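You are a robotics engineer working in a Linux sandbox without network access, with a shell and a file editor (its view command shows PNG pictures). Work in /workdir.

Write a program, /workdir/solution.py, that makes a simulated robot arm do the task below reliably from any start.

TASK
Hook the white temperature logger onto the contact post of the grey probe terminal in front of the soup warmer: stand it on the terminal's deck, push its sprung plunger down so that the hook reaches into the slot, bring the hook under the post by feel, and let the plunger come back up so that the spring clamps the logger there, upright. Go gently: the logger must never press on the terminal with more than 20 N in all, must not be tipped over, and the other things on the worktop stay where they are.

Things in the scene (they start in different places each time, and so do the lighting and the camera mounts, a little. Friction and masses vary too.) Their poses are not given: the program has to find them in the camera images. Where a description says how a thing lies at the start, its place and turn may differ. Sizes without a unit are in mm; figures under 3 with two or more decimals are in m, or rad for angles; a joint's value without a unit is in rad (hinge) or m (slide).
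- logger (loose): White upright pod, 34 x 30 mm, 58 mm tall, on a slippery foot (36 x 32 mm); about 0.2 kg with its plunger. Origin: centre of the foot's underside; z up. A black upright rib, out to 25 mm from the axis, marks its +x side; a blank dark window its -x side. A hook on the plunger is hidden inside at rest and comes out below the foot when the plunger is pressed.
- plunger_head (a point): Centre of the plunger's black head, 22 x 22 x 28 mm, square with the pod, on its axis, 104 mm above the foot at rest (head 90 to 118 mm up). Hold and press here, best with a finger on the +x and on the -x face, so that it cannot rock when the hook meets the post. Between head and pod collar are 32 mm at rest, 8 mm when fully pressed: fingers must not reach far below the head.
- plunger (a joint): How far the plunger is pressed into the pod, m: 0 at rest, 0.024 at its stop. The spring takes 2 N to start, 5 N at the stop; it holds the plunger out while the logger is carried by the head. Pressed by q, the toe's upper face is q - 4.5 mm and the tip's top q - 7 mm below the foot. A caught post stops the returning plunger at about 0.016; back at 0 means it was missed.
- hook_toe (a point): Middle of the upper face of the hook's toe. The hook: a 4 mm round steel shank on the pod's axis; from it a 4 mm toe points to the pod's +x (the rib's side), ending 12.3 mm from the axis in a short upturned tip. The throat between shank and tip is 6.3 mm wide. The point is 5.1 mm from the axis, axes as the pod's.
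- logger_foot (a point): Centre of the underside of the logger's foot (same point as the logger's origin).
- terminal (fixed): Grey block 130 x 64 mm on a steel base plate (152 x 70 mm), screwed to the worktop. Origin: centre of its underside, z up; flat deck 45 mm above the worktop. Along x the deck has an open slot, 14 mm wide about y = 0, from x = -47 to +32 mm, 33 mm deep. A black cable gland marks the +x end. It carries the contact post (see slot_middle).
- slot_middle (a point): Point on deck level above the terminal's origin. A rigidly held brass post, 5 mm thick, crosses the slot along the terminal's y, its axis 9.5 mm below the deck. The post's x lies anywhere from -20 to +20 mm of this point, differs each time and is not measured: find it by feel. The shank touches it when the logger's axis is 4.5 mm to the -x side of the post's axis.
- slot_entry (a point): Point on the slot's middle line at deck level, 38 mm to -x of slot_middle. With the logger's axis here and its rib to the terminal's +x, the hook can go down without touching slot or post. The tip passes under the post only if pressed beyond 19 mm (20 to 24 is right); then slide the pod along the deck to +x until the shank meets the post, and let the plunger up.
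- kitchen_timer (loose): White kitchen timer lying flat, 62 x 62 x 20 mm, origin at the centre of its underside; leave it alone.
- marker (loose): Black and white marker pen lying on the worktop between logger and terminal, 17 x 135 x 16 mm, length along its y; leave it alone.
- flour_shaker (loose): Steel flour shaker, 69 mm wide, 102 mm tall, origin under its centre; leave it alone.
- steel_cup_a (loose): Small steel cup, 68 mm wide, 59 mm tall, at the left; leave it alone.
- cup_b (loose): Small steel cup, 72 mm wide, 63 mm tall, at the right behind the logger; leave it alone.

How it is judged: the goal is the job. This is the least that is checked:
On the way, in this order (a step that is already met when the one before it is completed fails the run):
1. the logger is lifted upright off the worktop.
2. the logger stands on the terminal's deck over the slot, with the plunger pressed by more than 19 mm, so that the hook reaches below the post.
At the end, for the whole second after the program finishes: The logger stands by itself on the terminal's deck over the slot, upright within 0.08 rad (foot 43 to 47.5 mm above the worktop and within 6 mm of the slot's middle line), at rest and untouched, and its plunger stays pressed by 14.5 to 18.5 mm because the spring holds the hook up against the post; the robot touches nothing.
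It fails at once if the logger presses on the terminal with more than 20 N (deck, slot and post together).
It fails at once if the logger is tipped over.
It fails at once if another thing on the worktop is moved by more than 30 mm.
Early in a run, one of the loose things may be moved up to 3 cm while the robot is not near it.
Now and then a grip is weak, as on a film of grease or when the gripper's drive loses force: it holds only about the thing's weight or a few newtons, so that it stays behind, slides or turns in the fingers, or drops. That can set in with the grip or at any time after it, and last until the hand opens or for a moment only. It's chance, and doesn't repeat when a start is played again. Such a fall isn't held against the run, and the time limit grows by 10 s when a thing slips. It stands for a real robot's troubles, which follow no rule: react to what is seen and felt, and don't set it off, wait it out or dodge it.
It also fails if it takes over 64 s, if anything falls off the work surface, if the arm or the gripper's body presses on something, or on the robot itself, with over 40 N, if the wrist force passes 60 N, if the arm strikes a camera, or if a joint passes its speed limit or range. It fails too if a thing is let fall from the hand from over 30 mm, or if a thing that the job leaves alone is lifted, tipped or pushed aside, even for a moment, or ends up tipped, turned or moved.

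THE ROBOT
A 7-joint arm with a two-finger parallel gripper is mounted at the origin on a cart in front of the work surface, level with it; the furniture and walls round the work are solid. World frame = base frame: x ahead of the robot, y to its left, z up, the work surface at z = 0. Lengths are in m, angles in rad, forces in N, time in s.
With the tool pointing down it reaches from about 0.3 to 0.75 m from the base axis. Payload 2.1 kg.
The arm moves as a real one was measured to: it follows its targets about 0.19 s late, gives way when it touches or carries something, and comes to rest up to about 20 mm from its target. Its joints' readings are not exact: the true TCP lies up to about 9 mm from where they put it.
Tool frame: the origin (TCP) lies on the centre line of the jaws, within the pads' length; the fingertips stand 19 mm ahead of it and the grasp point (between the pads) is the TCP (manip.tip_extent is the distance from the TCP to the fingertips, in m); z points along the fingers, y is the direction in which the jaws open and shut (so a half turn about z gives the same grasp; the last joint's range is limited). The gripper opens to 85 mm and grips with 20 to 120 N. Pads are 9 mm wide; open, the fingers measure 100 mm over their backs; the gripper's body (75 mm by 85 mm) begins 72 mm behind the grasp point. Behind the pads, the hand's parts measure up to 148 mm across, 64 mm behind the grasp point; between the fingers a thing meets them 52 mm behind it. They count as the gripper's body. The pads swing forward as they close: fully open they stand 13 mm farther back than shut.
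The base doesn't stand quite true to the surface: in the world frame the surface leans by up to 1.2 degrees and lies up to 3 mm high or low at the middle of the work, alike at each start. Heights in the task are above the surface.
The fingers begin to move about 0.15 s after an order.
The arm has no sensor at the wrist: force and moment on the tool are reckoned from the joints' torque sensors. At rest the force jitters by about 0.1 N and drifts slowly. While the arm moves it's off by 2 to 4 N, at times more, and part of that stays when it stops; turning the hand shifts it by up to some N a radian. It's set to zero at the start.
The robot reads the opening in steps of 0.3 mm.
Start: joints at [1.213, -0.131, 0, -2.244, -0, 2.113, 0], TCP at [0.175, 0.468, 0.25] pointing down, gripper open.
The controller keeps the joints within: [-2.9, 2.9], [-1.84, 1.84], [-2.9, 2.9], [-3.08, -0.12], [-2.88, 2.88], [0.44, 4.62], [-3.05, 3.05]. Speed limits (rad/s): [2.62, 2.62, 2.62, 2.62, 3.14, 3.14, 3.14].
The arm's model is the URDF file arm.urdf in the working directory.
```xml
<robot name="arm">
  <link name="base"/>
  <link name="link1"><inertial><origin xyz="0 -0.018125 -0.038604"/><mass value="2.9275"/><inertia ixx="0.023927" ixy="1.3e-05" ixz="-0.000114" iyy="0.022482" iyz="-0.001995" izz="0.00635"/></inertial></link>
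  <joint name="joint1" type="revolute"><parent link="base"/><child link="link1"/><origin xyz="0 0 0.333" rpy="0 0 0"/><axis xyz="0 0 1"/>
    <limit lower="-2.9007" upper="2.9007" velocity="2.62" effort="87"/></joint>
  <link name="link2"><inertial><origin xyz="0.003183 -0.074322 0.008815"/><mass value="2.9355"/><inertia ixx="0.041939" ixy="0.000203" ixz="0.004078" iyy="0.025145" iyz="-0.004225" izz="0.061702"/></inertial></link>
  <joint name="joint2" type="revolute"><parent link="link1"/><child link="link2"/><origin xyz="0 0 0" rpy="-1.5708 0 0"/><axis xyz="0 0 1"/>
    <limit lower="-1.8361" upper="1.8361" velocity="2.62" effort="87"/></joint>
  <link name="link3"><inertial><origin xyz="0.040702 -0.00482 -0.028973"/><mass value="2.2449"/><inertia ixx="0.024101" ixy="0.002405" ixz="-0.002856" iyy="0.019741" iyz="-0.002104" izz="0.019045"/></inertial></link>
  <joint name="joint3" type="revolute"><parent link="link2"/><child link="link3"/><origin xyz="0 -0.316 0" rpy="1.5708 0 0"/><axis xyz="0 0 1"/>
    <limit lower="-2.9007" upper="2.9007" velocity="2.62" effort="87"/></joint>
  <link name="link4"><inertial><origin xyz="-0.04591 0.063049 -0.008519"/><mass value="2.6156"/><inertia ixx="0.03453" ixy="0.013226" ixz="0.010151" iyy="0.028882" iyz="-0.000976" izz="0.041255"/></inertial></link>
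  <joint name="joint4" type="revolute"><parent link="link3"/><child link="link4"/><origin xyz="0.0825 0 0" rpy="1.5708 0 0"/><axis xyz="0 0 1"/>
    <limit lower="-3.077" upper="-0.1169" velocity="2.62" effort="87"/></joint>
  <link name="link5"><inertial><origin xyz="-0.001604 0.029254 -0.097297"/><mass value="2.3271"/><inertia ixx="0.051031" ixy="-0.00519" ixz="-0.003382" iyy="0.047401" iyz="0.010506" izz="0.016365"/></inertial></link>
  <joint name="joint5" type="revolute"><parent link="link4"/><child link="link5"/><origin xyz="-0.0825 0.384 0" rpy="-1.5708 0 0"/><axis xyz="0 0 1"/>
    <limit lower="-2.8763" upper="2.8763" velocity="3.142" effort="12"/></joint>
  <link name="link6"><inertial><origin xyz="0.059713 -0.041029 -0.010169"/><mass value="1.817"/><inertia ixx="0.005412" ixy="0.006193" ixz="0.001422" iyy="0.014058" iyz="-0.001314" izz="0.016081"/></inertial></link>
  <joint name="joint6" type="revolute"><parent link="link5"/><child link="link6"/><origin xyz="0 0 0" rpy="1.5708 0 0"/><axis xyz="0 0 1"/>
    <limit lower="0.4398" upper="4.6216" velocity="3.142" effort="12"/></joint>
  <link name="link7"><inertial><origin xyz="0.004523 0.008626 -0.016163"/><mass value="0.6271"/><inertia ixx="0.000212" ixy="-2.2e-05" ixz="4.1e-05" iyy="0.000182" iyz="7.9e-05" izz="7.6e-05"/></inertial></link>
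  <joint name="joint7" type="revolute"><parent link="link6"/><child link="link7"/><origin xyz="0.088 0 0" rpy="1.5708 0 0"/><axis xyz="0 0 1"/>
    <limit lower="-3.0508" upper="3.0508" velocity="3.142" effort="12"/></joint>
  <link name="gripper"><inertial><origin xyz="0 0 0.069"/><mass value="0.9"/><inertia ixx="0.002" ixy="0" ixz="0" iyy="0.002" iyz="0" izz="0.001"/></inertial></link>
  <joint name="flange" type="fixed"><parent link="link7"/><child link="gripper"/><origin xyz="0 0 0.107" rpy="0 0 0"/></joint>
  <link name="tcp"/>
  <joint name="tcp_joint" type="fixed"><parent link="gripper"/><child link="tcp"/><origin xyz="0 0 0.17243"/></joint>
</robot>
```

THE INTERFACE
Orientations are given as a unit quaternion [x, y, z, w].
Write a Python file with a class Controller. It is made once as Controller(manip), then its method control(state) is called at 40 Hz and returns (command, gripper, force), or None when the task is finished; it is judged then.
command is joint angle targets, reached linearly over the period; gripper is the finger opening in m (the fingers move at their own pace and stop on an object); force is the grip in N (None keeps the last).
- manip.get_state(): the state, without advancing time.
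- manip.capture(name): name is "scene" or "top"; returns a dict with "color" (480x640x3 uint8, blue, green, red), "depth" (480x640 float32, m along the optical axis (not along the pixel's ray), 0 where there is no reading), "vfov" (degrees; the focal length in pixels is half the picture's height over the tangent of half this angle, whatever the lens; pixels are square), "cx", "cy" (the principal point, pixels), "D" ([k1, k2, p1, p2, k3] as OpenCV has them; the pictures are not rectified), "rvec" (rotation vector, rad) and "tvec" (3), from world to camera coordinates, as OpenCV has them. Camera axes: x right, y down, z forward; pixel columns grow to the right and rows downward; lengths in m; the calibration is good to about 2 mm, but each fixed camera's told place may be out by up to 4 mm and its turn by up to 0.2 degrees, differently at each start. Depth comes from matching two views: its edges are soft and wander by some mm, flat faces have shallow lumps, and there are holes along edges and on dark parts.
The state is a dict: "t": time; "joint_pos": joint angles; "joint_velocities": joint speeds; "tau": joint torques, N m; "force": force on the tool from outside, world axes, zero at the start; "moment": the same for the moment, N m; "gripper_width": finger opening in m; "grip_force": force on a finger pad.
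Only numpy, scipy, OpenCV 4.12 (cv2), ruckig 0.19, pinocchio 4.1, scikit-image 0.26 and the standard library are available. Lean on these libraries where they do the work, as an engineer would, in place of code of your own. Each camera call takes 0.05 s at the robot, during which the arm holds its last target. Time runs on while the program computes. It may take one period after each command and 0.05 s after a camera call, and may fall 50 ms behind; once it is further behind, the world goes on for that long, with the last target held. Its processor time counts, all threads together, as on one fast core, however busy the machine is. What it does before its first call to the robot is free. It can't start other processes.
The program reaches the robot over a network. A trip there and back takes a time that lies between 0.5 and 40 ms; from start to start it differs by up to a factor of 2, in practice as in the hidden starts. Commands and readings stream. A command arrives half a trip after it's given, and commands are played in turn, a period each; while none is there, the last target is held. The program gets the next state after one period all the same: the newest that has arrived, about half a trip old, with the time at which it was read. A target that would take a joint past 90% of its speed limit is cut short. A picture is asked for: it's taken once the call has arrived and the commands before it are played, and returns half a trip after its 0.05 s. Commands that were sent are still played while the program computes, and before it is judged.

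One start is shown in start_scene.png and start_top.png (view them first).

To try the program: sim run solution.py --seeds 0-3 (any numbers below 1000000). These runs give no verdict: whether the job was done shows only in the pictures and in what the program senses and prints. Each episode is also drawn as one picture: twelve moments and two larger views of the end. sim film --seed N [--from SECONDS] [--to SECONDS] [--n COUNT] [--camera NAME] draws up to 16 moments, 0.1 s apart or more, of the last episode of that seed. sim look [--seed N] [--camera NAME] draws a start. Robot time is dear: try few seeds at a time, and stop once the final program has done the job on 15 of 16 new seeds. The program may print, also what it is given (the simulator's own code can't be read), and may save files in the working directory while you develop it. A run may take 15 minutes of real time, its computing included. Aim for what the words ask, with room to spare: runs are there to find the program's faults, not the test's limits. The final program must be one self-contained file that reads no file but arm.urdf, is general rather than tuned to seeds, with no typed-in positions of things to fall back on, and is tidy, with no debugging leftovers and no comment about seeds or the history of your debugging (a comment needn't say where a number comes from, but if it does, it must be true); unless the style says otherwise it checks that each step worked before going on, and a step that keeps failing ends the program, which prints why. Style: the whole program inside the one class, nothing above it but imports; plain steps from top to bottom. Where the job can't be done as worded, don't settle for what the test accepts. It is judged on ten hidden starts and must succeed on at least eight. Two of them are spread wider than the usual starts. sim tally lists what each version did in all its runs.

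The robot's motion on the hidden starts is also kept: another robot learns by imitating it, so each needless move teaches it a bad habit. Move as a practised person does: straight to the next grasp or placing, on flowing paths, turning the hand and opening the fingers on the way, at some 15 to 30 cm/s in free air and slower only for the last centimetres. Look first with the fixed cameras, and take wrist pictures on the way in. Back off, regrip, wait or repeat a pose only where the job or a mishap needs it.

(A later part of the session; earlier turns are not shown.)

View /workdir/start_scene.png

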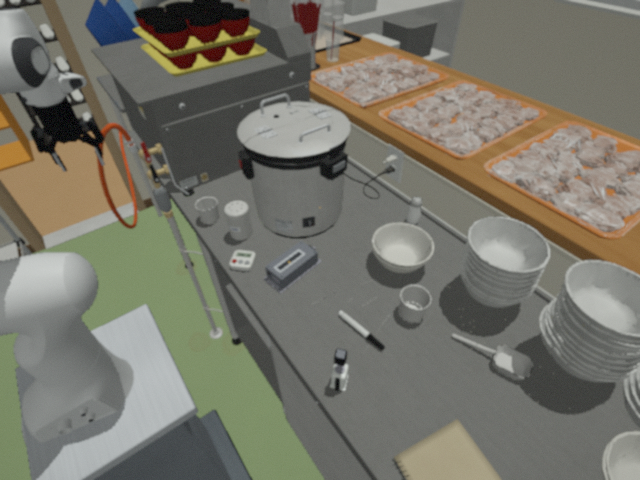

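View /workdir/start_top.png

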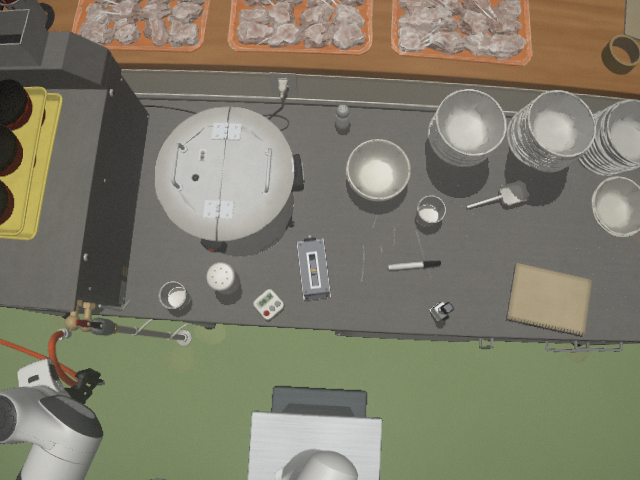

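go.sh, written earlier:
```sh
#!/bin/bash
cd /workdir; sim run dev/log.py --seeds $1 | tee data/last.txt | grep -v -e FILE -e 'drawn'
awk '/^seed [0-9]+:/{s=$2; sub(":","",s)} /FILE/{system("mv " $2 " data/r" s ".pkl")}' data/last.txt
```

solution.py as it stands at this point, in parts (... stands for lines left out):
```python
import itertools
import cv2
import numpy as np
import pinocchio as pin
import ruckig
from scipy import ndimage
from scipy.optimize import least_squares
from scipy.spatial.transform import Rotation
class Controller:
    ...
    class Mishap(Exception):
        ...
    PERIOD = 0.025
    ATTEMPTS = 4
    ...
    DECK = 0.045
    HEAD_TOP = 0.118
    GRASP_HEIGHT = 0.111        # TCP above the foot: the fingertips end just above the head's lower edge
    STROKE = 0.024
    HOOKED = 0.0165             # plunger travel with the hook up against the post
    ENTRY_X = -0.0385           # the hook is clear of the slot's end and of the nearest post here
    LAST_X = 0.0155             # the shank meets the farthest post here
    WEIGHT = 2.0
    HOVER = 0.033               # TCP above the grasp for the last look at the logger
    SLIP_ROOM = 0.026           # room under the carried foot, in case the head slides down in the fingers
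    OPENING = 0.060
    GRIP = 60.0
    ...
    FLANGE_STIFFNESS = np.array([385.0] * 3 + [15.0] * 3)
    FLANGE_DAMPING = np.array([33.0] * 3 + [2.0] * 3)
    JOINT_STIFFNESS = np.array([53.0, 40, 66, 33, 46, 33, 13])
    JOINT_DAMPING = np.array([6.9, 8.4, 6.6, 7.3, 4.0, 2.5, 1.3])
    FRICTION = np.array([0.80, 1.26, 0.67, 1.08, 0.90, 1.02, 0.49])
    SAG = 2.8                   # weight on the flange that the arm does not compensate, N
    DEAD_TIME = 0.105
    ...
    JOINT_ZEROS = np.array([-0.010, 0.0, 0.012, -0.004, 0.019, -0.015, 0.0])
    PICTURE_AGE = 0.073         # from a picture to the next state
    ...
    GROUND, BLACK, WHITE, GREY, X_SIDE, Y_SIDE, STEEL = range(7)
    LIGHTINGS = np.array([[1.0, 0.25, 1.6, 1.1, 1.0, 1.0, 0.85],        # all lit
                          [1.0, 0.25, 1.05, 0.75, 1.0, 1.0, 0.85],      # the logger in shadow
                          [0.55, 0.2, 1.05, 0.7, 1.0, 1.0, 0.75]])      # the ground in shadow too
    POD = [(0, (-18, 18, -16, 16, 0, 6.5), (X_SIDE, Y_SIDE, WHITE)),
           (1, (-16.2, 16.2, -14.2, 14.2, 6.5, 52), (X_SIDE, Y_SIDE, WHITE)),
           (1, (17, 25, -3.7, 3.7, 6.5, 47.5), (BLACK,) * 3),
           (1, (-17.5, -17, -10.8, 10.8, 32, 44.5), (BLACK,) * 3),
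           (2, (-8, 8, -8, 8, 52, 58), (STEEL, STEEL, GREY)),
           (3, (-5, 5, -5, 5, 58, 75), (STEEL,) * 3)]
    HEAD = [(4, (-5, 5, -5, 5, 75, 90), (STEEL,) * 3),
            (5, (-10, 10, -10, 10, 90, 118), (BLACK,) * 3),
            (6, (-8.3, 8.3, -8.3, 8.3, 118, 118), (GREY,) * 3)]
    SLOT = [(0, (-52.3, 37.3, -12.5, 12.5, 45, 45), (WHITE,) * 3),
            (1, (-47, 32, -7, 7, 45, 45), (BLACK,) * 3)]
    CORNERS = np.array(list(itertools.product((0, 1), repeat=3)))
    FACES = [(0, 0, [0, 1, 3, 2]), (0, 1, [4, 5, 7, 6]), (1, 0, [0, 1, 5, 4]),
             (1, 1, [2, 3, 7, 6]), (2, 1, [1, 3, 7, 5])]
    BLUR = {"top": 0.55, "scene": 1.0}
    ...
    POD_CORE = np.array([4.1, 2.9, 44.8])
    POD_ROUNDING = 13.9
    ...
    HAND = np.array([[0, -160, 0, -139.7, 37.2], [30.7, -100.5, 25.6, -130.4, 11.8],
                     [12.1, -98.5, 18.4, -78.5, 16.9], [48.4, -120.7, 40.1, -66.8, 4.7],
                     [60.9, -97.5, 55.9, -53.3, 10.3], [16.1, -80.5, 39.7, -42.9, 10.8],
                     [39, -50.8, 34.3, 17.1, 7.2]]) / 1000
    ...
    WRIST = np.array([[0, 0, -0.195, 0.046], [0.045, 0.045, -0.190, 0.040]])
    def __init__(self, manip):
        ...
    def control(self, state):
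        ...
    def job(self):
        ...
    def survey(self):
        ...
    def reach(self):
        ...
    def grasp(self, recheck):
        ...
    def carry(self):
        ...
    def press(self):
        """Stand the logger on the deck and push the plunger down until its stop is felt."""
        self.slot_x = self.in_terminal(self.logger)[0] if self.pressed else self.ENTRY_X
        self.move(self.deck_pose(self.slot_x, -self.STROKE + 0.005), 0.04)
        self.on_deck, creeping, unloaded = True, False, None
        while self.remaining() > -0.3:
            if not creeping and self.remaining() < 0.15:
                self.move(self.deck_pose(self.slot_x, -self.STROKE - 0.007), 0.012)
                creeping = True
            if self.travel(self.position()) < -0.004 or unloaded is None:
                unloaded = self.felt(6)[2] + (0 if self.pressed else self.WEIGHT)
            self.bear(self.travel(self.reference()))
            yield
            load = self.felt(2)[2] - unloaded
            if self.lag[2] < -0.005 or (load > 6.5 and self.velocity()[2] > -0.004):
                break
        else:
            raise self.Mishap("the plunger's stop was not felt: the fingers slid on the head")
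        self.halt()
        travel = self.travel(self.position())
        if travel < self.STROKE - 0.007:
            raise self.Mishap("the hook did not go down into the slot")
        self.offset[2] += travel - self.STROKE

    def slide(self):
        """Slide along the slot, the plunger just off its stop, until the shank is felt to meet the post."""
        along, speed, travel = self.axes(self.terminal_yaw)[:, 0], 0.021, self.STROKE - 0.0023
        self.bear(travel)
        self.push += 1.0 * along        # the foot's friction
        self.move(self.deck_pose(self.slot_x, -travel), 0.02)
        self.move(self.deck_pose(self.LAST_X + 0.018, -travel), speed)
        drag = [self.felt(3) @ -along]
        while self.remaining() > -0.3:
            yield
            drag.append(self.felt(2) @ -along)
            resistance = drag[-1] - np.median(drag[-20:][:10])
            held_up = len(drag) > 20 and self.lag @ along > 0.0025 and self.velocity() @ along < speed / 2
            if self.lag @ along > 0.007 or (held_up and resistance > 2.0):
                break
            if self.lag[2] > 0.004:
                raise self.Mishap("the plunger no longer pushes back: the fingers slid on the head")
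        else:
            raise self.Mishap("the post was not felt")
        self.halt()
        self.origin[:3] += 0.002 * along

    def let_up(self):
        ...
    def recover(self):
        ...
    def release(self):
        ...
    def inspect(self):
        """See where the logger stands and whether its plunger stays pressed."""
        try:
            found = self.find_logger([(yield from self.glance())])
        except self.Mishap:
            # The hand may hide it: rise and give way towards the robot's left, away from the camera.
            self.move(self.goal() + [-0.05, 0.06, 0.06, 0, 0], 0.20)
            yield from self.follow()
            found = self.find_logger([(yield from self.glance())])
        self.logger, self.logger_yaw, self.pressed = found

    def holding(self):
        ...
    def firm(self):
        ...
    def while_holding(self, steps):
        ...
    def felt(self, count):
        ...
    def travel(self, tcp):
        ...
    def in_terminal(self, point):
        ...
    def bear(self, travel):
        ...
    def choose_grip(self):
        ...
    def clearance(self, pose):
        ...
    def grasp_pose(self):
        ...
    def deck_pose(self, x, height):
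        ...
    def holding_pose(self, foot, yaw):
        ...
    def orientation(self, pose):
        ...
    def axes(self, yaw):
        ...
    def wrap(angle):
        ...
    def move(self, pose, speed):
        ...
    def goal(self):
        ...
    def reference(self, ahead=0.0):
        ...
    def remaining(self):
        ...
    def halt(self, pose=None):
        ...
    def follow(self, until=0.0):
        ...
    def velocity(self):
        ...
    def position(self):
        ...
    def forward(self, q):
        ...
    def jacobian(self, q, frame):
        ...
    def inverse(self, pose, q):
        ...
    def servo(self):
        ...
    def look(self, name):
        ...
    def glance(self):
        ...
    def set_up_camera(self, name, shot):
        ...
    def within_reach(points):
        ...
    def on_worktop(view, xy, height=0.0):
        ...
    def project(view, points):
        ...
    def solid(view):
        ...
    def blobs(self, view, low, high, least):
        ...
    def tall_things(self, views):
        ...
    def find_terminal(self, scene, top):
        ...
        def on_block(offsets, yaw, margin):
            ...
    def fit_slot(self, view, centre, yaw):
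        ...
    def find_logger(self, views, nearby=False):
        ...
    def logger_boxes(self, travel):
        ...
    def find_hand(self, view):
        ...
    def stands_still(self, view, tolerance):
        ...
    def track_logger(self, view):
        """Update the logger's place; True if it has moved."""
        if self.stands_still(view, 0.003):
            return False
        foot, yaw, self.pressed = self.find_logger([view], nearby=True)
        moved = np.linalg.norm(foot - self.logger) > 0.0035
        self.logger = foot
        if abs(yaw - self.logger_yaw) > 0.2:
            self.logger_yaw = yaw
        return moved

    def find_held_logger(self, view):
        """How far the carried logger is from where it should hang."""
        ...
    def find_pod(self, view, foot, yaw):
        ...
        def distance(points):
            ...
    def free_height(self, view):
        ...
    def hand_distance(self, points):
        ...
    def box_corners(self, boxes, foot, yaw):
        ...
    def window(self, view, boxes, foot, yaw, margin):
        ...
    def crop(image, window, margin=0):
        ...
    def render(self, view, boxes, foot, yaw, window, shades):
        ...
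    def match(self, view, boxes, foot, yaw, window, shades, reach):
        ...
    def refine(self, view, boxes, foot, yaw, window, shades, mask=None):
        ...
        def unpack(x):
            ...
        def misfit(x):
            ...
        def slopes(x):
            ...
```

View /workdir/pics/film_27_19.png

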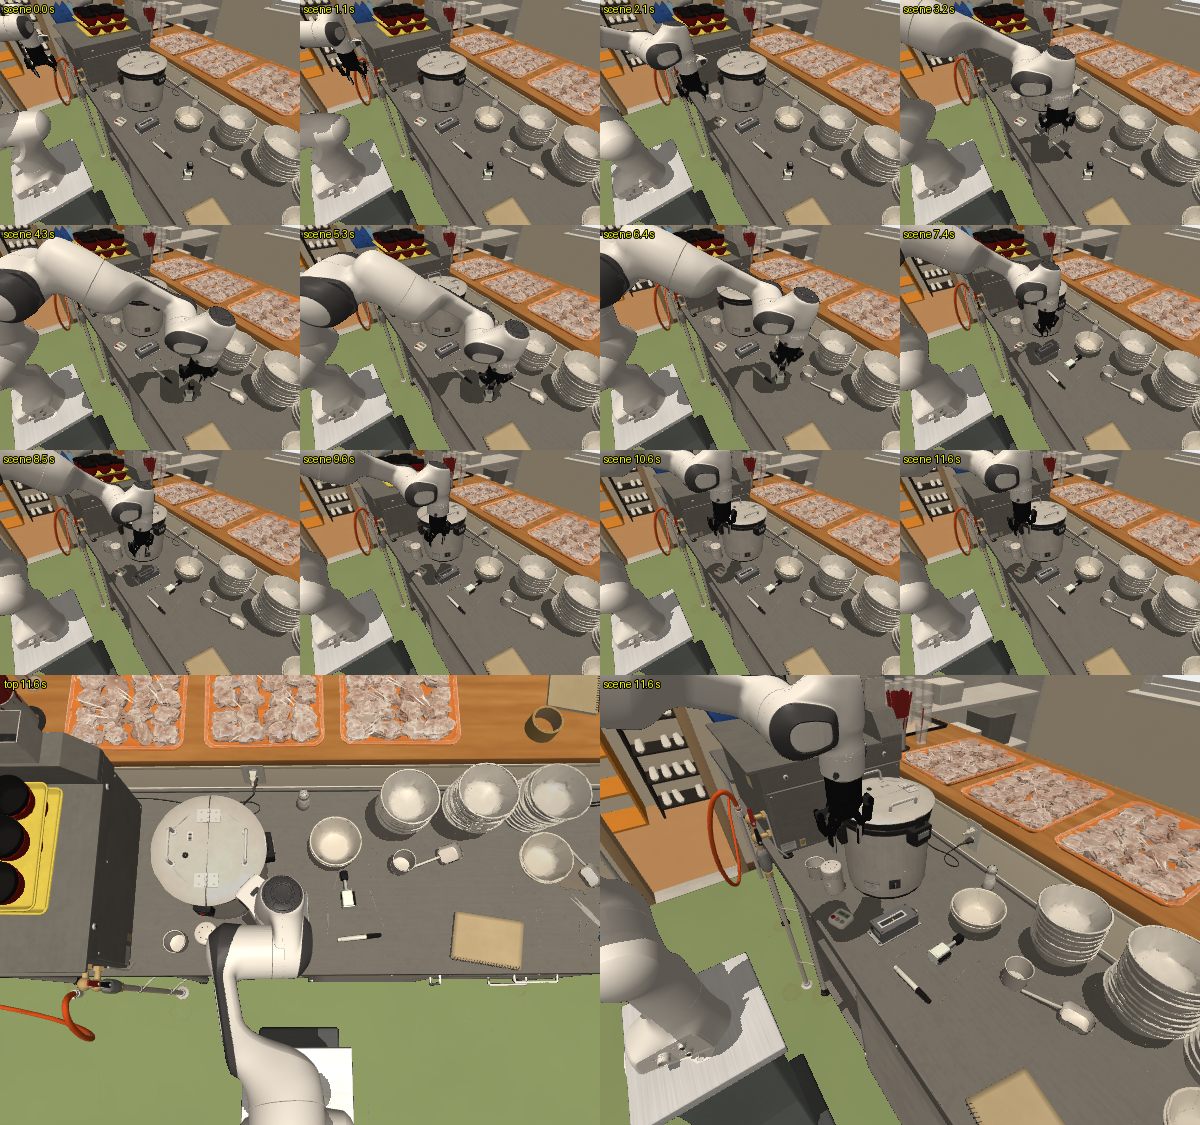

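```bash
cd /workdir; python3 - <<'E'
s=open('solution.py').read()
def rep(a,b):
    global s
    assert s.count(a)==1,(s.count(a),a); s=s.replace(a,b)
def between(a,b,new):
    global s
    i=s.index(a); j=s.index(b,i); s=s[:i]+new+s[j:]
rep("            # The hand may hide it: rise and give way towards the robot's left, away from the camera.\n            self.move(self.goal() + [-0.05, 0.06, 0.06, 0, 0], 0.20)","            # The fingers may hide its head.\n            self.move(self.goal() + [0, 0, 0.08, 0, 0], 0.20)")
rep('''        foot, yaw, self.pressed = self.find_logger([view], nearby=True)
''','''        try:
            foot, yaw, self.pressed = self.find_logger([view], nearby=True)
        except self.Mishap:
            # A finger may hide the head; then the pod alone has to do.
            shift = self.find_pod(view, self.logger, self.logger_yaw)
            if shift is None:
                raise
            foot, yaw = self.logger + shift * [1, 1, 0], self.logger_yaw
''')
rep('''        while self.remaining() > -0.3:
            if not creeping''','''        while self.remaining() > -0.3 and self.travel(self.position()) < self.STROKE + 0.007:
            if not creeping''')
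open('solution.py','w').write(s)
E
cat > dev/inject.txt <<'E'
('carry',1.0,0.04,.0225)
('let_up',0,99,.0222)
('press',0.4,0.3,.0222)
E
rm -rf data/inj*; dev/go.sh 20-22; rm dev/inject.txt; cat solution.py
```

```text
seed 20: ran (20.04 s, 0.33 s of it while the program computed)
  peaks (forces smoothed over 0.04 s; joint_speed as a share of its limit): {'wrist_N': 7.95, 'joint_speed': 0.39}
  printed:
    INJECT ('press', 0.4, 0.3, 0.0222)
      held [ 0.33 -1.26 -0.27] side 1.6 lean 0
    9.4 s: the plunger's stop was not felt: the fingers slid on the head
      halt  9.4 [-38.8   0.1 -31.1] lag [ 0.44 -0.13  1.02]
      halt  10.2 [-39.1   0.1 -22.3] lag [-0.09  0.04  2.11]
    SEEN [-39.3  -1.7  45. ] yaw 1.8 0.0
    11.4 s: the logger is not safely hooked
      held [-0.51  0.45 -0.01] side 1.6 lean 0
      halt  14.9 [-39.5   0.4 -24.6] lag [ 1.02 -0.36  0.21]
      halt  16.7 [ -7.4  -0.  -22.5] lag [2.69 0.1  0.68]
      halt  17.4 [ -7.7   0.  -15.6] lag [ 2.22 -0.02  2.25]
    SEEN [-8.9 -0.1 45. ] yaw 0.5 0.0165
    The logger is hooked onto the post.
seed 21: ran (14.42 s, 0.28 s of it while the program computed)
  peaks (forces smoothed over 0.04 s; joint_speed as a share of its limit): {'wrist_N': 7.99, 'joint_speed': 0.37}
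  printed:
    INJECT ('carry', 1.0, 0.04, 0.0225)
      held [ 0.42  0.58 -0.49] side 1.6 lean 0
      halt  8.8 [-38.1   0.3 -22.9] lag [-0.45 -0.12  0.56]
      halt  11.0 [  1.   -0.1 -22.2] lag [ 2.5  -1.01  0.44]
      halt  11.8 [  0.8  -0.2 -15.4] lag [ 2.01 -0.74  2.83]
    SEEN [ 0.7 -1.6 45. ] yaw 5.4 0.0165
    The logger is hooked onto the post.
seed 22: ran (18.07 s, 0.33 s of it while the program computed)
  peaks (forces smoothed over 0.04 s; joint_speed as a share of its limit): {'wrist_N': 10.51, 'joint_speed': 0.31}
  printed:
    INJECT ('let_up', 0, 99, 0.0222)
      held [0.03 0.81 0.48] side 1.6 lean 0
      halt  8.3 [-37.7   0.3 -24.4] lag [-0.72 -0.4   0.04]
      halt  10.3 [ -5.3  -0.2 -22.8] lag [3.74 0.8  0.93]
      halt  10.6 [ -5.2  -0.2 -23.6] lag [1.75 0.23 2.32]
    SEEN [-6.9 -1.1 45. ] yaw -0.7 0.0165
    11.8 s: the logger is not safely hooked
      halt  14.2 [ -6.3  -1.  -25.3] lag [-0.68  0.88  0.3 ]
      halt  14.7 [ -3.9  -0.3 -22.9] lag [4.   0.98 1.11]
      halt  15.4 [ -4.7   0.2 -15.5] lag [ 2.7  -0.05  2.24]
    SEEN [-6.9  1.2 45. ] yaw 1.3 0.0165
    The logger is hooked onto the post.
3 run
import itertools

import cv2
import numpy as np
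import pinocchio as pin
import ruckig
from scipy import ndimage
from scipy.optimize import least_squares
from scipy.spatial.transform import Rotation


class Controller:
    """Hooks the temperature logger onto the post of the probe terminal.

    Places are in the world frame as the scene camera sees it. A hand pose is
    [x, y, z, yaw, lean]: the TCP, the turn about the worktop's normal, and the
    lean about the jaws' closing axis.
    """

    class Mishap(Exception):
        """A step did not work."""

    PERIOD = 0.025
    ATTEMPTS = 4

    # The job (m, N).
    DECK = 0.045
    HEAD_TOP = 0.118
    GRASP_HEIGHT = 0.111        # TCP above the foot: the fingertips end just above the head's lower edge
    STROKE = 0.024
    HOOKED = 0.0165             # plunger travel with the hook up against the post
    ENTRY_X = -0.0385           # the hook is clear of the slot's end and of the nearest post here
    LAST_X = 0.0155             # the shank meets the farthest post here
    WEIGHT = 2.0
    HOVER = 0.033               # TCP above the grasp for the last look at the logger
    SLIP_ROOM = 0.026           # room under the carried foot, in case the head slides down in the fingers
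    OPENING = 0.060
    GRIP = 60.0

    # The arm's servo, fitted to recorded motion: springs and dampers at the
    # flange and at the joints, dry friction, and a dead time.
    FLANGE_STIFFNESS = np.array([385.0] * 3 + [15.0] * 3)
    FLANGE_DAMPING = np.array([33.0] * 3 + [2.0] * 3)
    JOINT_STIFFNESS = np.array([53.0, 40, 66, 33, 46, 33, 13])
    JOINT_DAMPING = np.array([6.9, 8.4, 6.6, 7.3, 4.0, 2.5, 1.3])
    FRICTION = np.array([0.80, 1.26, 0.67, 1.08, 0.90, 1.02, 0.49])
    SAG = 2.8                   # weight on the flange that the arm does not compensate, N
    DEAD_TIME = 0.105
    # Zero errors of the joints' readings, fitted to pictures of the hand and of the carried logger.
    JOINT_ZEROS = np.array([-0.010, 0.0, 0.012, -0.004, 0.019, -0.015, 0.0])
    PICTURE_AGE = 0.073         # from a picture to the next state

    # Picture models: boxes as (layer, extents in mm, shade of the x, y and top faces).
    GROUND, BLACK, WHITE, GREY, X_SIDE, Y_SIDE, STEEL = range(7)
    LIGHTINGS = np.array([[1.0, 0.25, 1.6, 1.1, 1.0, 1.0, 0.85],        # all lit
                          [1.0, 0.25, 1.05, 0.75, 1.0, 1.0, 0.85],      # the logger in shadow
                          [0.55, 0.2, 1.05, 0.7, 1.0, 1.0, 0.75]])      # the ground in shadow too
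    POD = [(0, (-18, 18, -16, 16, 0, 6.5), (X_SIDE, Y_SIDE, WHITE)),
           (1, (-16.2, 16.2, -14.2, 14.2, 6.5, 52), (X_SIDE, Y_SIDE, WHITE)),
           (1, (17, 25, -3.7, 3.7, 6.5, 47.5), (BLACK,) * 3),
           (1, (-17.5, -17, -10.8, 10.8, 32, 44.5), (BLACK,) * 3),
           (2, (-8, 8, -8, 8, 52, 58), (STEEL, STEEL, GREY)),
           (3, (-5, 5, -5, 5, 58, 75), (STEEL,) * 3)]
    HEAD = [(4, (-5, 5, -5, 5, 75, 90), (STEEL,) * 3),
            (5, (-10, 10, -10, 10, 90, 118), (BLACK,) * 3),
            (6, (-8.3, 8.3, -8.3, 8.3, 118, 118), (GREY,) * 3)]
    SLOT = [(0, (-52.3, 37.3, -12.5, 12.5, 45, 45), (WHITE,) * 3),
            (1, (-47, 32, -7, 7, 45, 45), (BLACK,) * 3)]
    CORNERS = np.array(list(itertools.product((0, 1), repeat=3)))
    FACES = [(0, 0, [0, 1, 3, 2]), (0, 1, [4, 5, 7, 6]), (1, 0, [0, 1, 5, 4]),
             (1, 1, [2, 3, 7, 6]), (2, 1, [1, 3, 7, 5])]
    BLUR = {"top": 0.55, "scene": 1.0}

    # The pod as the depth picture shows it: a box (half sizes about the foot) with rounded edges, mm.
    POD_CORE = np.array([4.1, 2.9, 44.8])
    POD_ROUNDING = 13.9
    # The hand at OPENING as capsules (|y|, z) to (|y|, z) and radius, mm, in the tool frame.
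    HAND = np.array([[0, -160, 0, -139.7, 37.2], [30.7, -100.5, 25.6, -130.4, 11.8],
                     [12.1, -98.5, 18.4, -78.5, 16.9], [48.4, -120.7, 40.1, -66.8, 4.7],
                     [60.9, -97.5, 55.9, -53.3, 10.3], [16.1, -80.5, 39.7, -42.9, 10.8],
                     [39, -50.8, 34.3, 17.1, 7.2]]) / 1000
    # The wrist and its bracket as spheres: centre and radius, m, in the tool frame.
    WRIST = np.array([[0, 0, -0.195, 0.046], [0.045, 0.045, -0.190, 0.040]])

    def __init__(self, manip):
        cv2.setNumThreads(1)
        self.manip = manip
        self.model = pin.buildModelFromUrdf("arm.urdf")
        for joint, zero in enumerate(self.JOINT_ZEROS, 1):
            self.model.jointPlacements[joint] *= pin.SE3(pin.rpy.rpyToMatrix(0, 0, zero), np.zeros(3))
        self.data = self.model.createData()
        self.tcp = self.model.getFrameId("tcp")
        self.flange = self.model.getFrameId("gripper")
        self.cameras = {}
        self.opening = self.OPENING
        self.offset = np.zeros(3)       # where the camera sees the TCP, less where the joints put it
        self.push = np.zeros(3)         # force the hand is meant to exert
        self.trim = np.zeros(3)         # learned remainder of that force
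        self.friction_share = np.zeros(7)
        self.logger_yaw = None
        self.on_deck = False
        self.clock = 0.0
        self.pace = 1.0
        self.moves = []
        self.sent = []
        self.readings = []
        self.steps = self.job()

    def control(self, state):
        self.state = state
        self.readings.append(state)
        try:
            next(self.steps)
        except StopIteration:
            return None
        return self.servo(), self.opening, self.GRIP

    # ------------------------------------------------------------------ the job

    def job(self):
        try:
            self.survey()
            for attempt in range(self.ATTEMPTS):
                caught = False
                try:
                    yield from self.reach()
                    yield from self.grasp(recheck=attempt == 0)
                    if not self.pressed:
                        yield from self.carry()
                    yield from self.press()
                    yield from self.slide()
                    caught = yield from self.let_up()
                except self.Mishap as mishap:
                    print(f"{self.state['t']:.1f} s: {mishap}")
                    yield from self.recover()
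                yield from self.release()
                yield from self.inspect()
                if caught and self.pressed:
                    print("The logger is hooked onto the post.")
                    return
                print(f"{self.state['t']:.1f} s: the logger is not safely hooked")
                self.choose_grip()
            print(f"Stopped: no success in {self.ATTEMPTS} attempts")
        except self.Mishap as mishap:
            print(f"Stopped: {mishap}")

    def survey(self):
        """Find the terminal and the logger, and choose how to hold the logger."""
        top, scene = self.look("top"), self.look("scene")
        self.level = scene["level"]
        self.q = self.state["joint_pos"].copy()
        start = self.forward(self.q)
        self.origin = np.r_[start.translation, np.arctan2(start.rotation[1, 0], start.rotation[0, 0]), 0]
        self.start_gap = self.q - self.inverse(self.origin, self.q)
        self.terminal, self.terminal_yaw = self.find_terminal(scene, top)
        self.logger, self.logger_yaw, self.pressed = self.find_logger([scene, top])
        self.obstacles = self.tall_things([scene, top])
        self.choose_grip()

    def reach(self):
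        """Come down over the head in an arc, steering by where the camera sees hand and logger."""
        hover = np.array([0, 0, self.HOVER, 0, 0])
        high = self.grasp_pose() + hover
        high[2] += np.clip(self.goal()[2] - high[2], 0, 0.07)
        self.move(high, 0.30)
        yield from self.follow(until=0.6)
        self.move(self.grasp_pose() + hover, 0.12)
        yield from self.follow(until=0.8)
        for look in range(6):
            view = yield from self.glance()
            self.offset = self.find_hand(view)
            moved = self.track_logger(view)
            self.move(self.grasp_pose() + hover, 0.15)
            if look > 0 and not moved:
                self.carry_height = self.free_height(view)
                return
            yield from self.follow(until=0.28)
        raise self.Mishap("the logger does not stand still")

    def grasp(self, recheck):
        """Lower the fingers round the head and close them."""
        self.move(self.grasp_pose(), 0.10)
        for _ in self.follow(until=0.3):
            if self.lag[2] < -0.008:
                raise self.Mishap("a finger came down on something")
            yield
        if recheck and not self.stands_still(self.look("scene"), 0.007):
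            raise self.Mishap("the logger is no longer between the fingers")
        self.opening = 0.0
        for _ in range(32):
            yield
            if self.holding() and self.firm():
                return
        raise self.Mishap("the grip is weak" if self.holding() else "the fingers did not close on the head")

    def carry(self):
        """Lift the logger and bring it over the slot's entry, rib to the terminal's +x."""
        self.push = np.array([0, 0, self.WEIGHT])
        standing = self.goal()
        above = self.deck_pose(self.ENTRY_X, self.carry_height - self.DECK)
        self.move(np.r_[standing[:2], above[2], standing[3:]], 0.20)
        for _ in self.while_holding(self.follow(until=0.6)):
            if not self.firm():
                self.move(standing, 0.20)
                yield from self.while_holding(self.follow())
                raise self.Mishap("the grip went weak")
            yield
        self.move(above, 0.25)
        yield from self.while_holding(self.follow(until=0.35))

        shift = self.find_held_logger((yield from self.glance()))
        self.offset = self.offset + shift
        self.move(self.deck_pose(self.ENTRY_X, 0.008), 0.10)
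        yield from self.while_holding(self.follow(until=0.3))
        if shift[2] < -0.010:
            self.move(self.deck_pose(self.ENTRY_X, -0.001), 0.04)
            yield from self.follow()
            raise self.Mishap("the logger slid down in the fingers")

    def press(self):
        """Stand the logger on the deck and push the plunger down until its stop is felt."""
        self.slot_x = self.in_terminal(self.logger)[0] if self.pressed else self.ENTRY_X
        self.move(self.deck_pose(self.slot_x, -self.STROKE + 0.005), 0.04)
        self.on_deck, creeping, unloaded = True, False, None
        while self.remaining() > -0.3 and self.travel(self.position()) < self.STROKE + 0.007:
            if not creeping and self.remaining() < 0.15:
                self.move(self.deck_pose(self.slot_x, -self.STROKE - 0.007), 0.012)
                creeping = True
            if self.travel(self.position()) < -0.004 or unloaded is None:
                unloaded = self.felt(6)[2] + (0 if self.pressed else self.WEIGHT)
            self.bear(self.travel(self.reference()))
            yield
            load = self.felt(2)[2] - unloaded
            if self.lag[2] < -0.005 or (load > 6.5 and self.velocity()[2] > -0.004):
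                break
        else:
            raise self.Mishap("the plunger's stop was not felt: the fingers slid on the head")
        self.halt()
        travel = self.travel(self.position())
        if travel < self.STROKE - 0.007:
            raise self.Mishap("the hook did not go down into the slot")
        self.offset[2] += travel - self.STROKE

    def slide(self):
        """Slide along the slot, the plunger just off its stop, until the shank is felt to meet the post."""
        along, speed, travel = self.axes(self.terminal_yaw)[:, 0], 0.021, self.STROKE - 0.0023
        self.bear(travel)
        self.push += 1.0 * along        # the foot's friction
        self.move(self.deck_pose(self.slot_x, -travel), 0.02)
        self.move(self.deck_pose(self.LAST_X + 0.018, -travel), speed)
        drag = [self.felt(3) @ -along]
        while self.remaining() > -0.3:
            yield
            drag.append(self.felt(2) @ -along)
            resistance = drag[-1] - np.median(drag[-20:][:10])
            held_up = len(drag) > 20 and self.lag @ along > 0.0025 and self.velocity() @ along < speed / 2
            if self.lag @ along > 0.007 or (held_up and resistance > 2.0):
                break
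            if self.lag[2] > 0.004:
                raise self.Mishap("the plunger no longer pushes back: the fingers slid on the head")
        else:
            raise self.Mishap("the post was not felt")
        self.halt()
        self.origin[:3] += 0.002 * along

    def let_up(self):
        """Let the plunger come up until something takes its force; True if that is the post."""
        pressing = self.felt(12)[2]
        self.move(self.goal() + [0, 0, max(self.travel(self.goal()), 0), 0, 0], 0.018)
< truncated lines 312-572 >
...t=0.0):
        return np.r_[xy, view["plane"] @ np.r_[xy, 1] + height]

    @staticmethod
    def project(view, points):
        return cv2.projectPoints(points.reshape(-1, 3), *view["lens"])[0].reshape(-1, 2)

    @staticmethod
    def solid(view):
        """Pixels whose depth is neither missing nor smeared across an edge."""
        spread = cv2.morphologyEx(cv2.medianBlur(view["depth"], 3), cv2.MORPH_GRADIENT, np.ones((3, 3), np.uint8))
        return (view["depth"] > 0) & (spread < 0.03)

    def blobs(self, view, low, high, least):
        """Points and heights of each connected patch between two heights above the worktop."""
        height = cv2.medianBlur(view["height"], 3)
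        mask = (height > low) & (height < high) & self.solid(view) & self.within_reach(view["points"])
        labels, _ = ndimage.label(mask)
        for label, box in enumerate(ndimage.find_objects(labels), 1):
            inside = labels[box] == label
            if inside.sum() >= least:
                yield view["points"][box][inside], height[box][inside]

    def tall_things(self, views):
        """A thinned cloud of what stands near the terminal high enough to meet the hand."""
        points = np.vstack([view["points"][::2, ::2][(self.solid(view) & (view["height"] > 0.17))[::2, ::2]]
                            for view in views])
        points = points[np.linalg.norm(points[:, :2] - self.terminal[:2], axis=1) < 0.17]
        return points[::len(points) // 800 + 1]

    def find_terminal(self, scene, top):
        """The terminal's origin and yaw: its outline from depth, then the slot's white rim from colour."""
        cell, corner = 0.004, np.array([0.0, -0.8])
        height = cv2.medianBlur(top["height"], 3)
        points = top["points"][(np.abs(height - self.DECK) < 0.012) & self.within_reach(top["points"]), :2]
        plan = np.zeros((200, 400), np.float32)
        plan[tuple(((points - corner) / cell).astype(int).T)] = 1
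        grid = (np.moveaxis(np.indices((41, 41)), 0, -1) - 20) * cell

        def on_block(offsets, yaw, margin):
            return (np.abs(offsets @ self.axes(yaw)[:2, :2]) < np.add([0.065, 0.032], margin)).all(axis=-1)

        outlines = []
        for yaw in np.arange(18) * np.pi / 18:
            score = cv2.matchTemplate(plan, np.float32(on_block(grid, yaw, 0)), cv2.TM_CCOEFF_NORMED)
            _, best, _, (column, row) = cv2.minMaxLoc(score)
            outlines.append((best, yaw, corner + (np.array([row, column]) + 20.5) * cell))
        best, yaw, centre = max(outlines, key=lambda outline: outline[0])
        if best < 0.6:
            raise self.Mishap("the terminal is not to be seen")
        centre = points[on_block(points - centre, yaw, 0.008)].mean(axis=0)
        # The slot lies off the block's centre, away from the gland, which tells the ends apart.
        rim, yaw = self.fit_slot(top, centre, yaw)
        if (rim - centre) @ [np.cos(yaw), np.sin(yaw)] > 0.0075:
            yaw += np.pi
        centre, yaw = self.fit_slot(scene, centre, yaw)
        return self.on_worktop(scene, centre), self.wrap(yaw)

    def fit_slot(self, view, centre, yaw):
        shades = self.LIGHTINGS[0].copy()
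        shades[self.BLACK] = 0.6
        foot = self.on_worktop(view, centre)
        window = self.window(view, self.SLOT, foot, yaw, 3)
        _, foot = self.match(view, self.SLOT, foot, yaw, window, shades, 10)
        deck = np.array([[x, y, self.DECK] for x, y in ((-.06, -.02), (.045, -.02), (.045, .02), (-.06, .02))])
        window = self.window(view, self.SLOT, foot, yaw, 3)
        outline = self.project(view, deck @ self.axes(yaw).T + foot) - window[:2]
        mask = cv2.fillConvexPoly(np.zeros(window[:1:-1], np.uint8), np.int32(outline.round()), 1)
        unhidden = self.crop(view["height"], window) < self.DECK + 0.02
        foot, yaw = self.refine(view, self.SLOT, foot, yaw, window, shades, (mask > 0) & unhidden)
        return foot[:2], yaw

    def find_logger(self, views, nearby=False):
        """The logger's foot, yaw and plunger travel; the first view gives the place.

        With `nearby` it is looked for only about where and how it stood before.
        """
        yaws = self.logger_yaw + np.arange(-2, 3) * 0.25 if nearby else np.arange(24) * np.pi / 12
        lightings = self.LIGHTINGS if "hand" in views[0] else self.LIGHTINGS[:1]
        guesses = []
        for points, heights in self.blobs(views[0], 0.080, 0.178, 25):
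            if "hand" in views[0]:
                hand = views[0]["hand"]
                apart = self.hand_distance((points - hand.translation - self.offset) @ hand.rotation) > 0.010
                if apart.sum() < 25:
                    continue
                points, heights = points[apart], heights[apart]
            summit = np.percentile(heights, 85)
            if np.ptp(points[:, :2], axis=0).max() > 0.065 or not 0.105 < summit < 0.175:
                continue
            centre = np.median(points[heights > summit - 0.004, :2], axis=0)
            if nearby and np.linalg.norm(centre - self.logger[:2]) > 0.05:
                continue
            base = self.DECK if summit > self.HEAD_TOP + 0.012 else 0.0
            travel = self.HOOKED if base and summit < base + self.HEAD_TOP - self.HOOKED * 0.7 else 0.0
            boxes = self.logger_boxes(travel)
            feet = [self.on_worktop(view, centre, base) for view in views]
            shift = self.find_pod(views[0], feet[0], 0.0)
            if shift is None or abs(shift[2]) > 0.008:
                continue
            windows = [self.window(view, boxes, foot, 0.0, 4) for view, foot in zip(views, feet)]
            for yaw, shades in itertools.product(yaws, lightings):
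                costs, places = zip(*(self.match(view, boxes, foot, yaw, window, shades, 6)
                                      for view, foot, window in zip(views, feet, windows)))
                doubt = 0 if self.logger_yaw is None else 0.12 * (1 - np.cos(yaw - self.logger_yaw))
                guesses.append((np.mean(costs) + doubt, places, yaw, travel, shades))
        cost, places, yaw, travel, shades = min(guesses, key=lambda guess: guess[0], default=(1,) * 5)
        if cost > 0.85:
            raise self.Mishap("no upright logger is to be seen")
        boxes = self.logger_boxes(travel)
        fits = [self.refine(view, boxes, foot, yaw, self.window(view, boxes, foot, yaw, 2), shades)
                for view, foot in zip(views, places)]
        return fits[0][0], np.mean([fit[1] for fit in fits]), travel

    def logger_boxes(self, travel):
        sink = np.array([0, 0, 0, 0, 1000, 1000]) * travel
        return self.POD + [(layer, extents - sink, shades) for layer, extents, shades in self.HEAD]

    def find_hand(self, view):
        """How far the depth picture shows the hand from where the joints put it."""
        tool = view["hand"]
        points = view["points"][::2, ::2].reshape(-1, 3)
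        points = points[np.abs(points[:, 0] - tool.translation[0]) < 0.12]
        points = (points - tool.translation) @ tool.rotation
        points = points[(np.hypot(points[:, 0], points[:, 1]) < 0.09) & (points[:, 2] > -0.155) & (points[:, 2] < 0.02)]
        points = points[self.hand_distance(points) < 0.014]
        fit = least_squares(lambda shift: 1000 * self.hand_distance(points - shift / 1000), np.zeros(3),
                            loss="soft_l1", ftol=1e-3)
        return tool.rotation @ fit.x / 1000

    def stands_still(self, view, tolerance):
        shift = self.find_pod(view, self.logger, self.logger_yaw)
        return shift is not None and np.linalg.norm(shift[:2]) < tolerance

    def track_logger(self, view):
        """Update the logger's place; True if it has moved."""
        if self.stands_still(view, 0.003):
            return False
        try:
            foot, yaw, self.pressed = self.find_logger([view], nearby=True)
        except self.Mishap:
            # A finger may hide the head; then the pod alone has to do.
            shift = self.find_pod(view, self.logger, self.logger_yaw)
            if shift is None:
                raise
            foot, yaw = self.logger + shift * [1, 1, 0], self.logger_yaw
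        moved = np.linalg.norm(foot - self.logger) > 0.0035
        self.logger = foot
        if abs(yaw - self.logger_yaw) > 0.2:
            self.logger_yaw = yaw
        return moved

    def find_held_logger(self, view):
        """How far the carried logger is from where it should hang."""
        axes = view["hand"].rotation @ pin.rpy.rpyToMatrix(np.pi, self.lean, self.side).T
        foot = view["hand"].translation + self.offset - axes[:, 2] * self.GRASP_HEIGHT
        yaw = np.arctan2(axes[1, 0], axes[0, 0])
        shift = self.find_pod(view, foot, yaw)
        if shift is None:
            raise self.Mishap("the logger is not to be seen in the hand")
        # A small shift is largely the depth picture's own error; a large one is a slip.
        return shift * np.interp(np.abs(shift), [0.004, 0.009], [0.4, 1.0])

    def find_pod(self, view, foot, yaw):
        """How far the depth picture shows the pod from `foot`; None if it is not there."""
        axes = self.axes(yaw)
        left, top, width, height = self.window(view, self.POD, foot, yaw, 10)
        near = (view["points"][top:top + height, left:left + width].reshape(-1, 3) - foot) @ axes * 1000

        def distance(points):
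            beyond = np.abs(points) - self.POD_CORE
            return np.linalg.norm(np.maximum(beyond, 0), axis=1) + np.minimum(beyond.max(axis=1), 0) - self.POD_ROUNDING

        shift = np.zeros(3)
        for _ in range(2):
            x, y, z = (near - shift).T
            off_rib = (x < 12) | (np.abs(y) > 9)
            points = near[(np.hypot(x, y) < 28) & (z > 10) & (z < 68) & off_rib]
            if len(points) < 100:
                return None
            fit = least_squares(lambda shift: distance(points - shift), shift, bounds=(-20, 20),
                                loss="soft_l1", ftol=1e-3)
            shift = fit.x
        return axes @ shift / 1000 if np.median(np.abs(fit.fun)) < 2.5 else None

    def free_height(self, view):
        """Height above the worktop at which the foot clears the deck and all that lies on the way there."""
        seen = (self.solid(view) & (view["height"] > self.DECK) & (view["height"] < 0.11))[::2, ::2]
        points = view["points"][::2, ::2][seen, :2] - self.logger[:2]
        way = self.deck_pose(self.ENTRY_X, 0)[:2] - self.logger[:2]
        aside = points - np.clip(points @ way / (way @ way), 0, 1)[:, None] * way
        in_way = (np.linalg.norm(aside, axis=1) < 0.04) & (np.linalg.norm(points, axis=1) > 0.04)
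        return np.sort(np.r_[view["height"][::2, ::2][seen][in_way], [self.DECK] * 5])[-5] + self.SLIP_ROOM

    def hand_distance(self, points):
        start, span = self.HAND[:, :2], self.HAND[:, 2:4] - self.HAND[:, :2]
        y, z = np.abs(points[:, 1:2]) - start[:, 0], points[:, 2:] - start[:, 1]
        share = np.clip((y * span[:, 0] + z * span[:, 1]) / (span ** 2).sum(axis=1), 0, 1)
        squared = points[:, :1] ** 2 + (y - share * span[:, 0]) ** 2 + (z - share * span[:, 1]) ** 2
        return (np.sqrt(squared) - self.HAND[:, 4]).min(axis=1)

    def box_corners(self, boxes, foot, yaw):
        extents = np.reshape([box[1] for box in boxes], (-1, 3, 2)) / 1000
        return extents, extents[:, np.arange(3), self.CORNERS] @ self.axes(yaw).T + foot

    def window(self, view, boxes, foot, yaw, margin):
        """Left, top, width and height of the part of the picture that shows the boxes."""
        pixels = self.project(view, self.box_corners(boxes, foot, yaw)[1])
        low = np.floor(pixels.min(axis=0)) - margin
        return np.r_[low, np.ceil(pixels.max(axis=0)) + margin - low + 1].astype(int)

    @staticmethod
    def crop(image, window, margin=0):
        left, top, width, height = window + [-margin, -margin, 2 * margin, 2 * margin]
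        return cv2.getRectSubPix(image, (int(width), int(height)), (left + (width - 1) / 2, top + (height - 1) / 2))

    def render(self, view, boxes, foot, yaw, window, shades):
        """How the boxes would look in that window of the picture."""
        fine = 5
        extents, corners = self.box_corners(boxes, foot, yaw)
        pixels = (self.project(view, corners).reshape(-1, 8, 2) - window[:2] + 0.5) * fine - 0.5
        pixels = np.int32(np.round(pixels * 16))
        eye = (view["eye"] - foot) @ self.axes(yaw)
        image = np.full(window[:1:-1] * fine, shades[self.GROUND], np.float32)
        for i in np.lexsort((extents[:, :2].mean(axis=2) @ eye[:2], [box[0] for box in boxes])):
            for axis, side, face in self.FACES:
                if (eye[axis] > extents[i, axis, side]) == side:
                    cv2.fillConvexPoly(image, pixels[i, face], float(shades[boxes[i][2][axis]]), shift=4)
        image = cv2.resize(image, tuple(window[2:]), interpolation=cv2.INTER_AREA)
        return cv2.GaussianBlur(image, (5, 5), view["blur"])

    def match(self, view, boxes, foot, yaw, window, shades, reach):
        """Slide the boxes' picture by up to `reach` pixels; the least misfit and the foot that gives it."""
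        seen = self.crop(view["grey"], window, reach)
        drawn = self.render(view, boxes, foot, yaw, window, shades)
        score = cv2.matchTemplate(seen, drawn, cv2.TM_CCOEFF_NORMED)
        _, best, _, place = cv2.minMaxLoc(score)
        steps = np.vstack([np.zeros(3), 0.001 * self.level[:, :2].T])
        pixels = self.project(view, foot + steps + [0, 0, self.DECK])
        return 1 - best, foot + np.linalg.solve((pixels[1:] - pixels[0]).T, np.subtract(place, reach)) @ steps[1:]

    def refine(self, view, boxes, foot, yaw, window, shades, mask=None):
        """Fit place, yaw and the shades of the faces to the picture; returns foot and yaw."""
        seen = self.crop(view["grey"], window)
        mask = np.ones(seen.shape, bool) if mask is None else mask
        seen = seen[mask] / seen[mask].mean() * self.render(view, boxes, foot, yaw, window, shades)[mask].mean()
        used = sorted({self.GROUND}.union(*(box[2] for box in boxes)))

        def unpack(x):
            tones = shades.copy()
            tones[used] += 0.1 * x[3:]
            return foot + self.level[:, :2] @ x[:2] / 1000, yaw + 0.03 * x[2], window, tones

        def misfit(x):
            return np.r_[self.render(view, boxes, *unpack(x))[mask] - seen, 0.04 * x[3:]]

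        def slopes(x):
            columns = [misfit(x + step) - misfit(x - step) for step in 0.5 * np.eye(len(x))[:3]]
            if not shading:
                shading.extend(misfit(x + step) - misfit(x) for step in np.eye(len(x))[3:])
            return np.transpose(columns + shading)

        shading = []
        fit = least_squares(misfit, np.zeros(3 + len(used)), slopes, loss="soft_l1", f_scale=0.1,
                            x_scale=3.0, max_nfev=6, ftol=2e-3)
        return unpack(fit.x)[:2]
```

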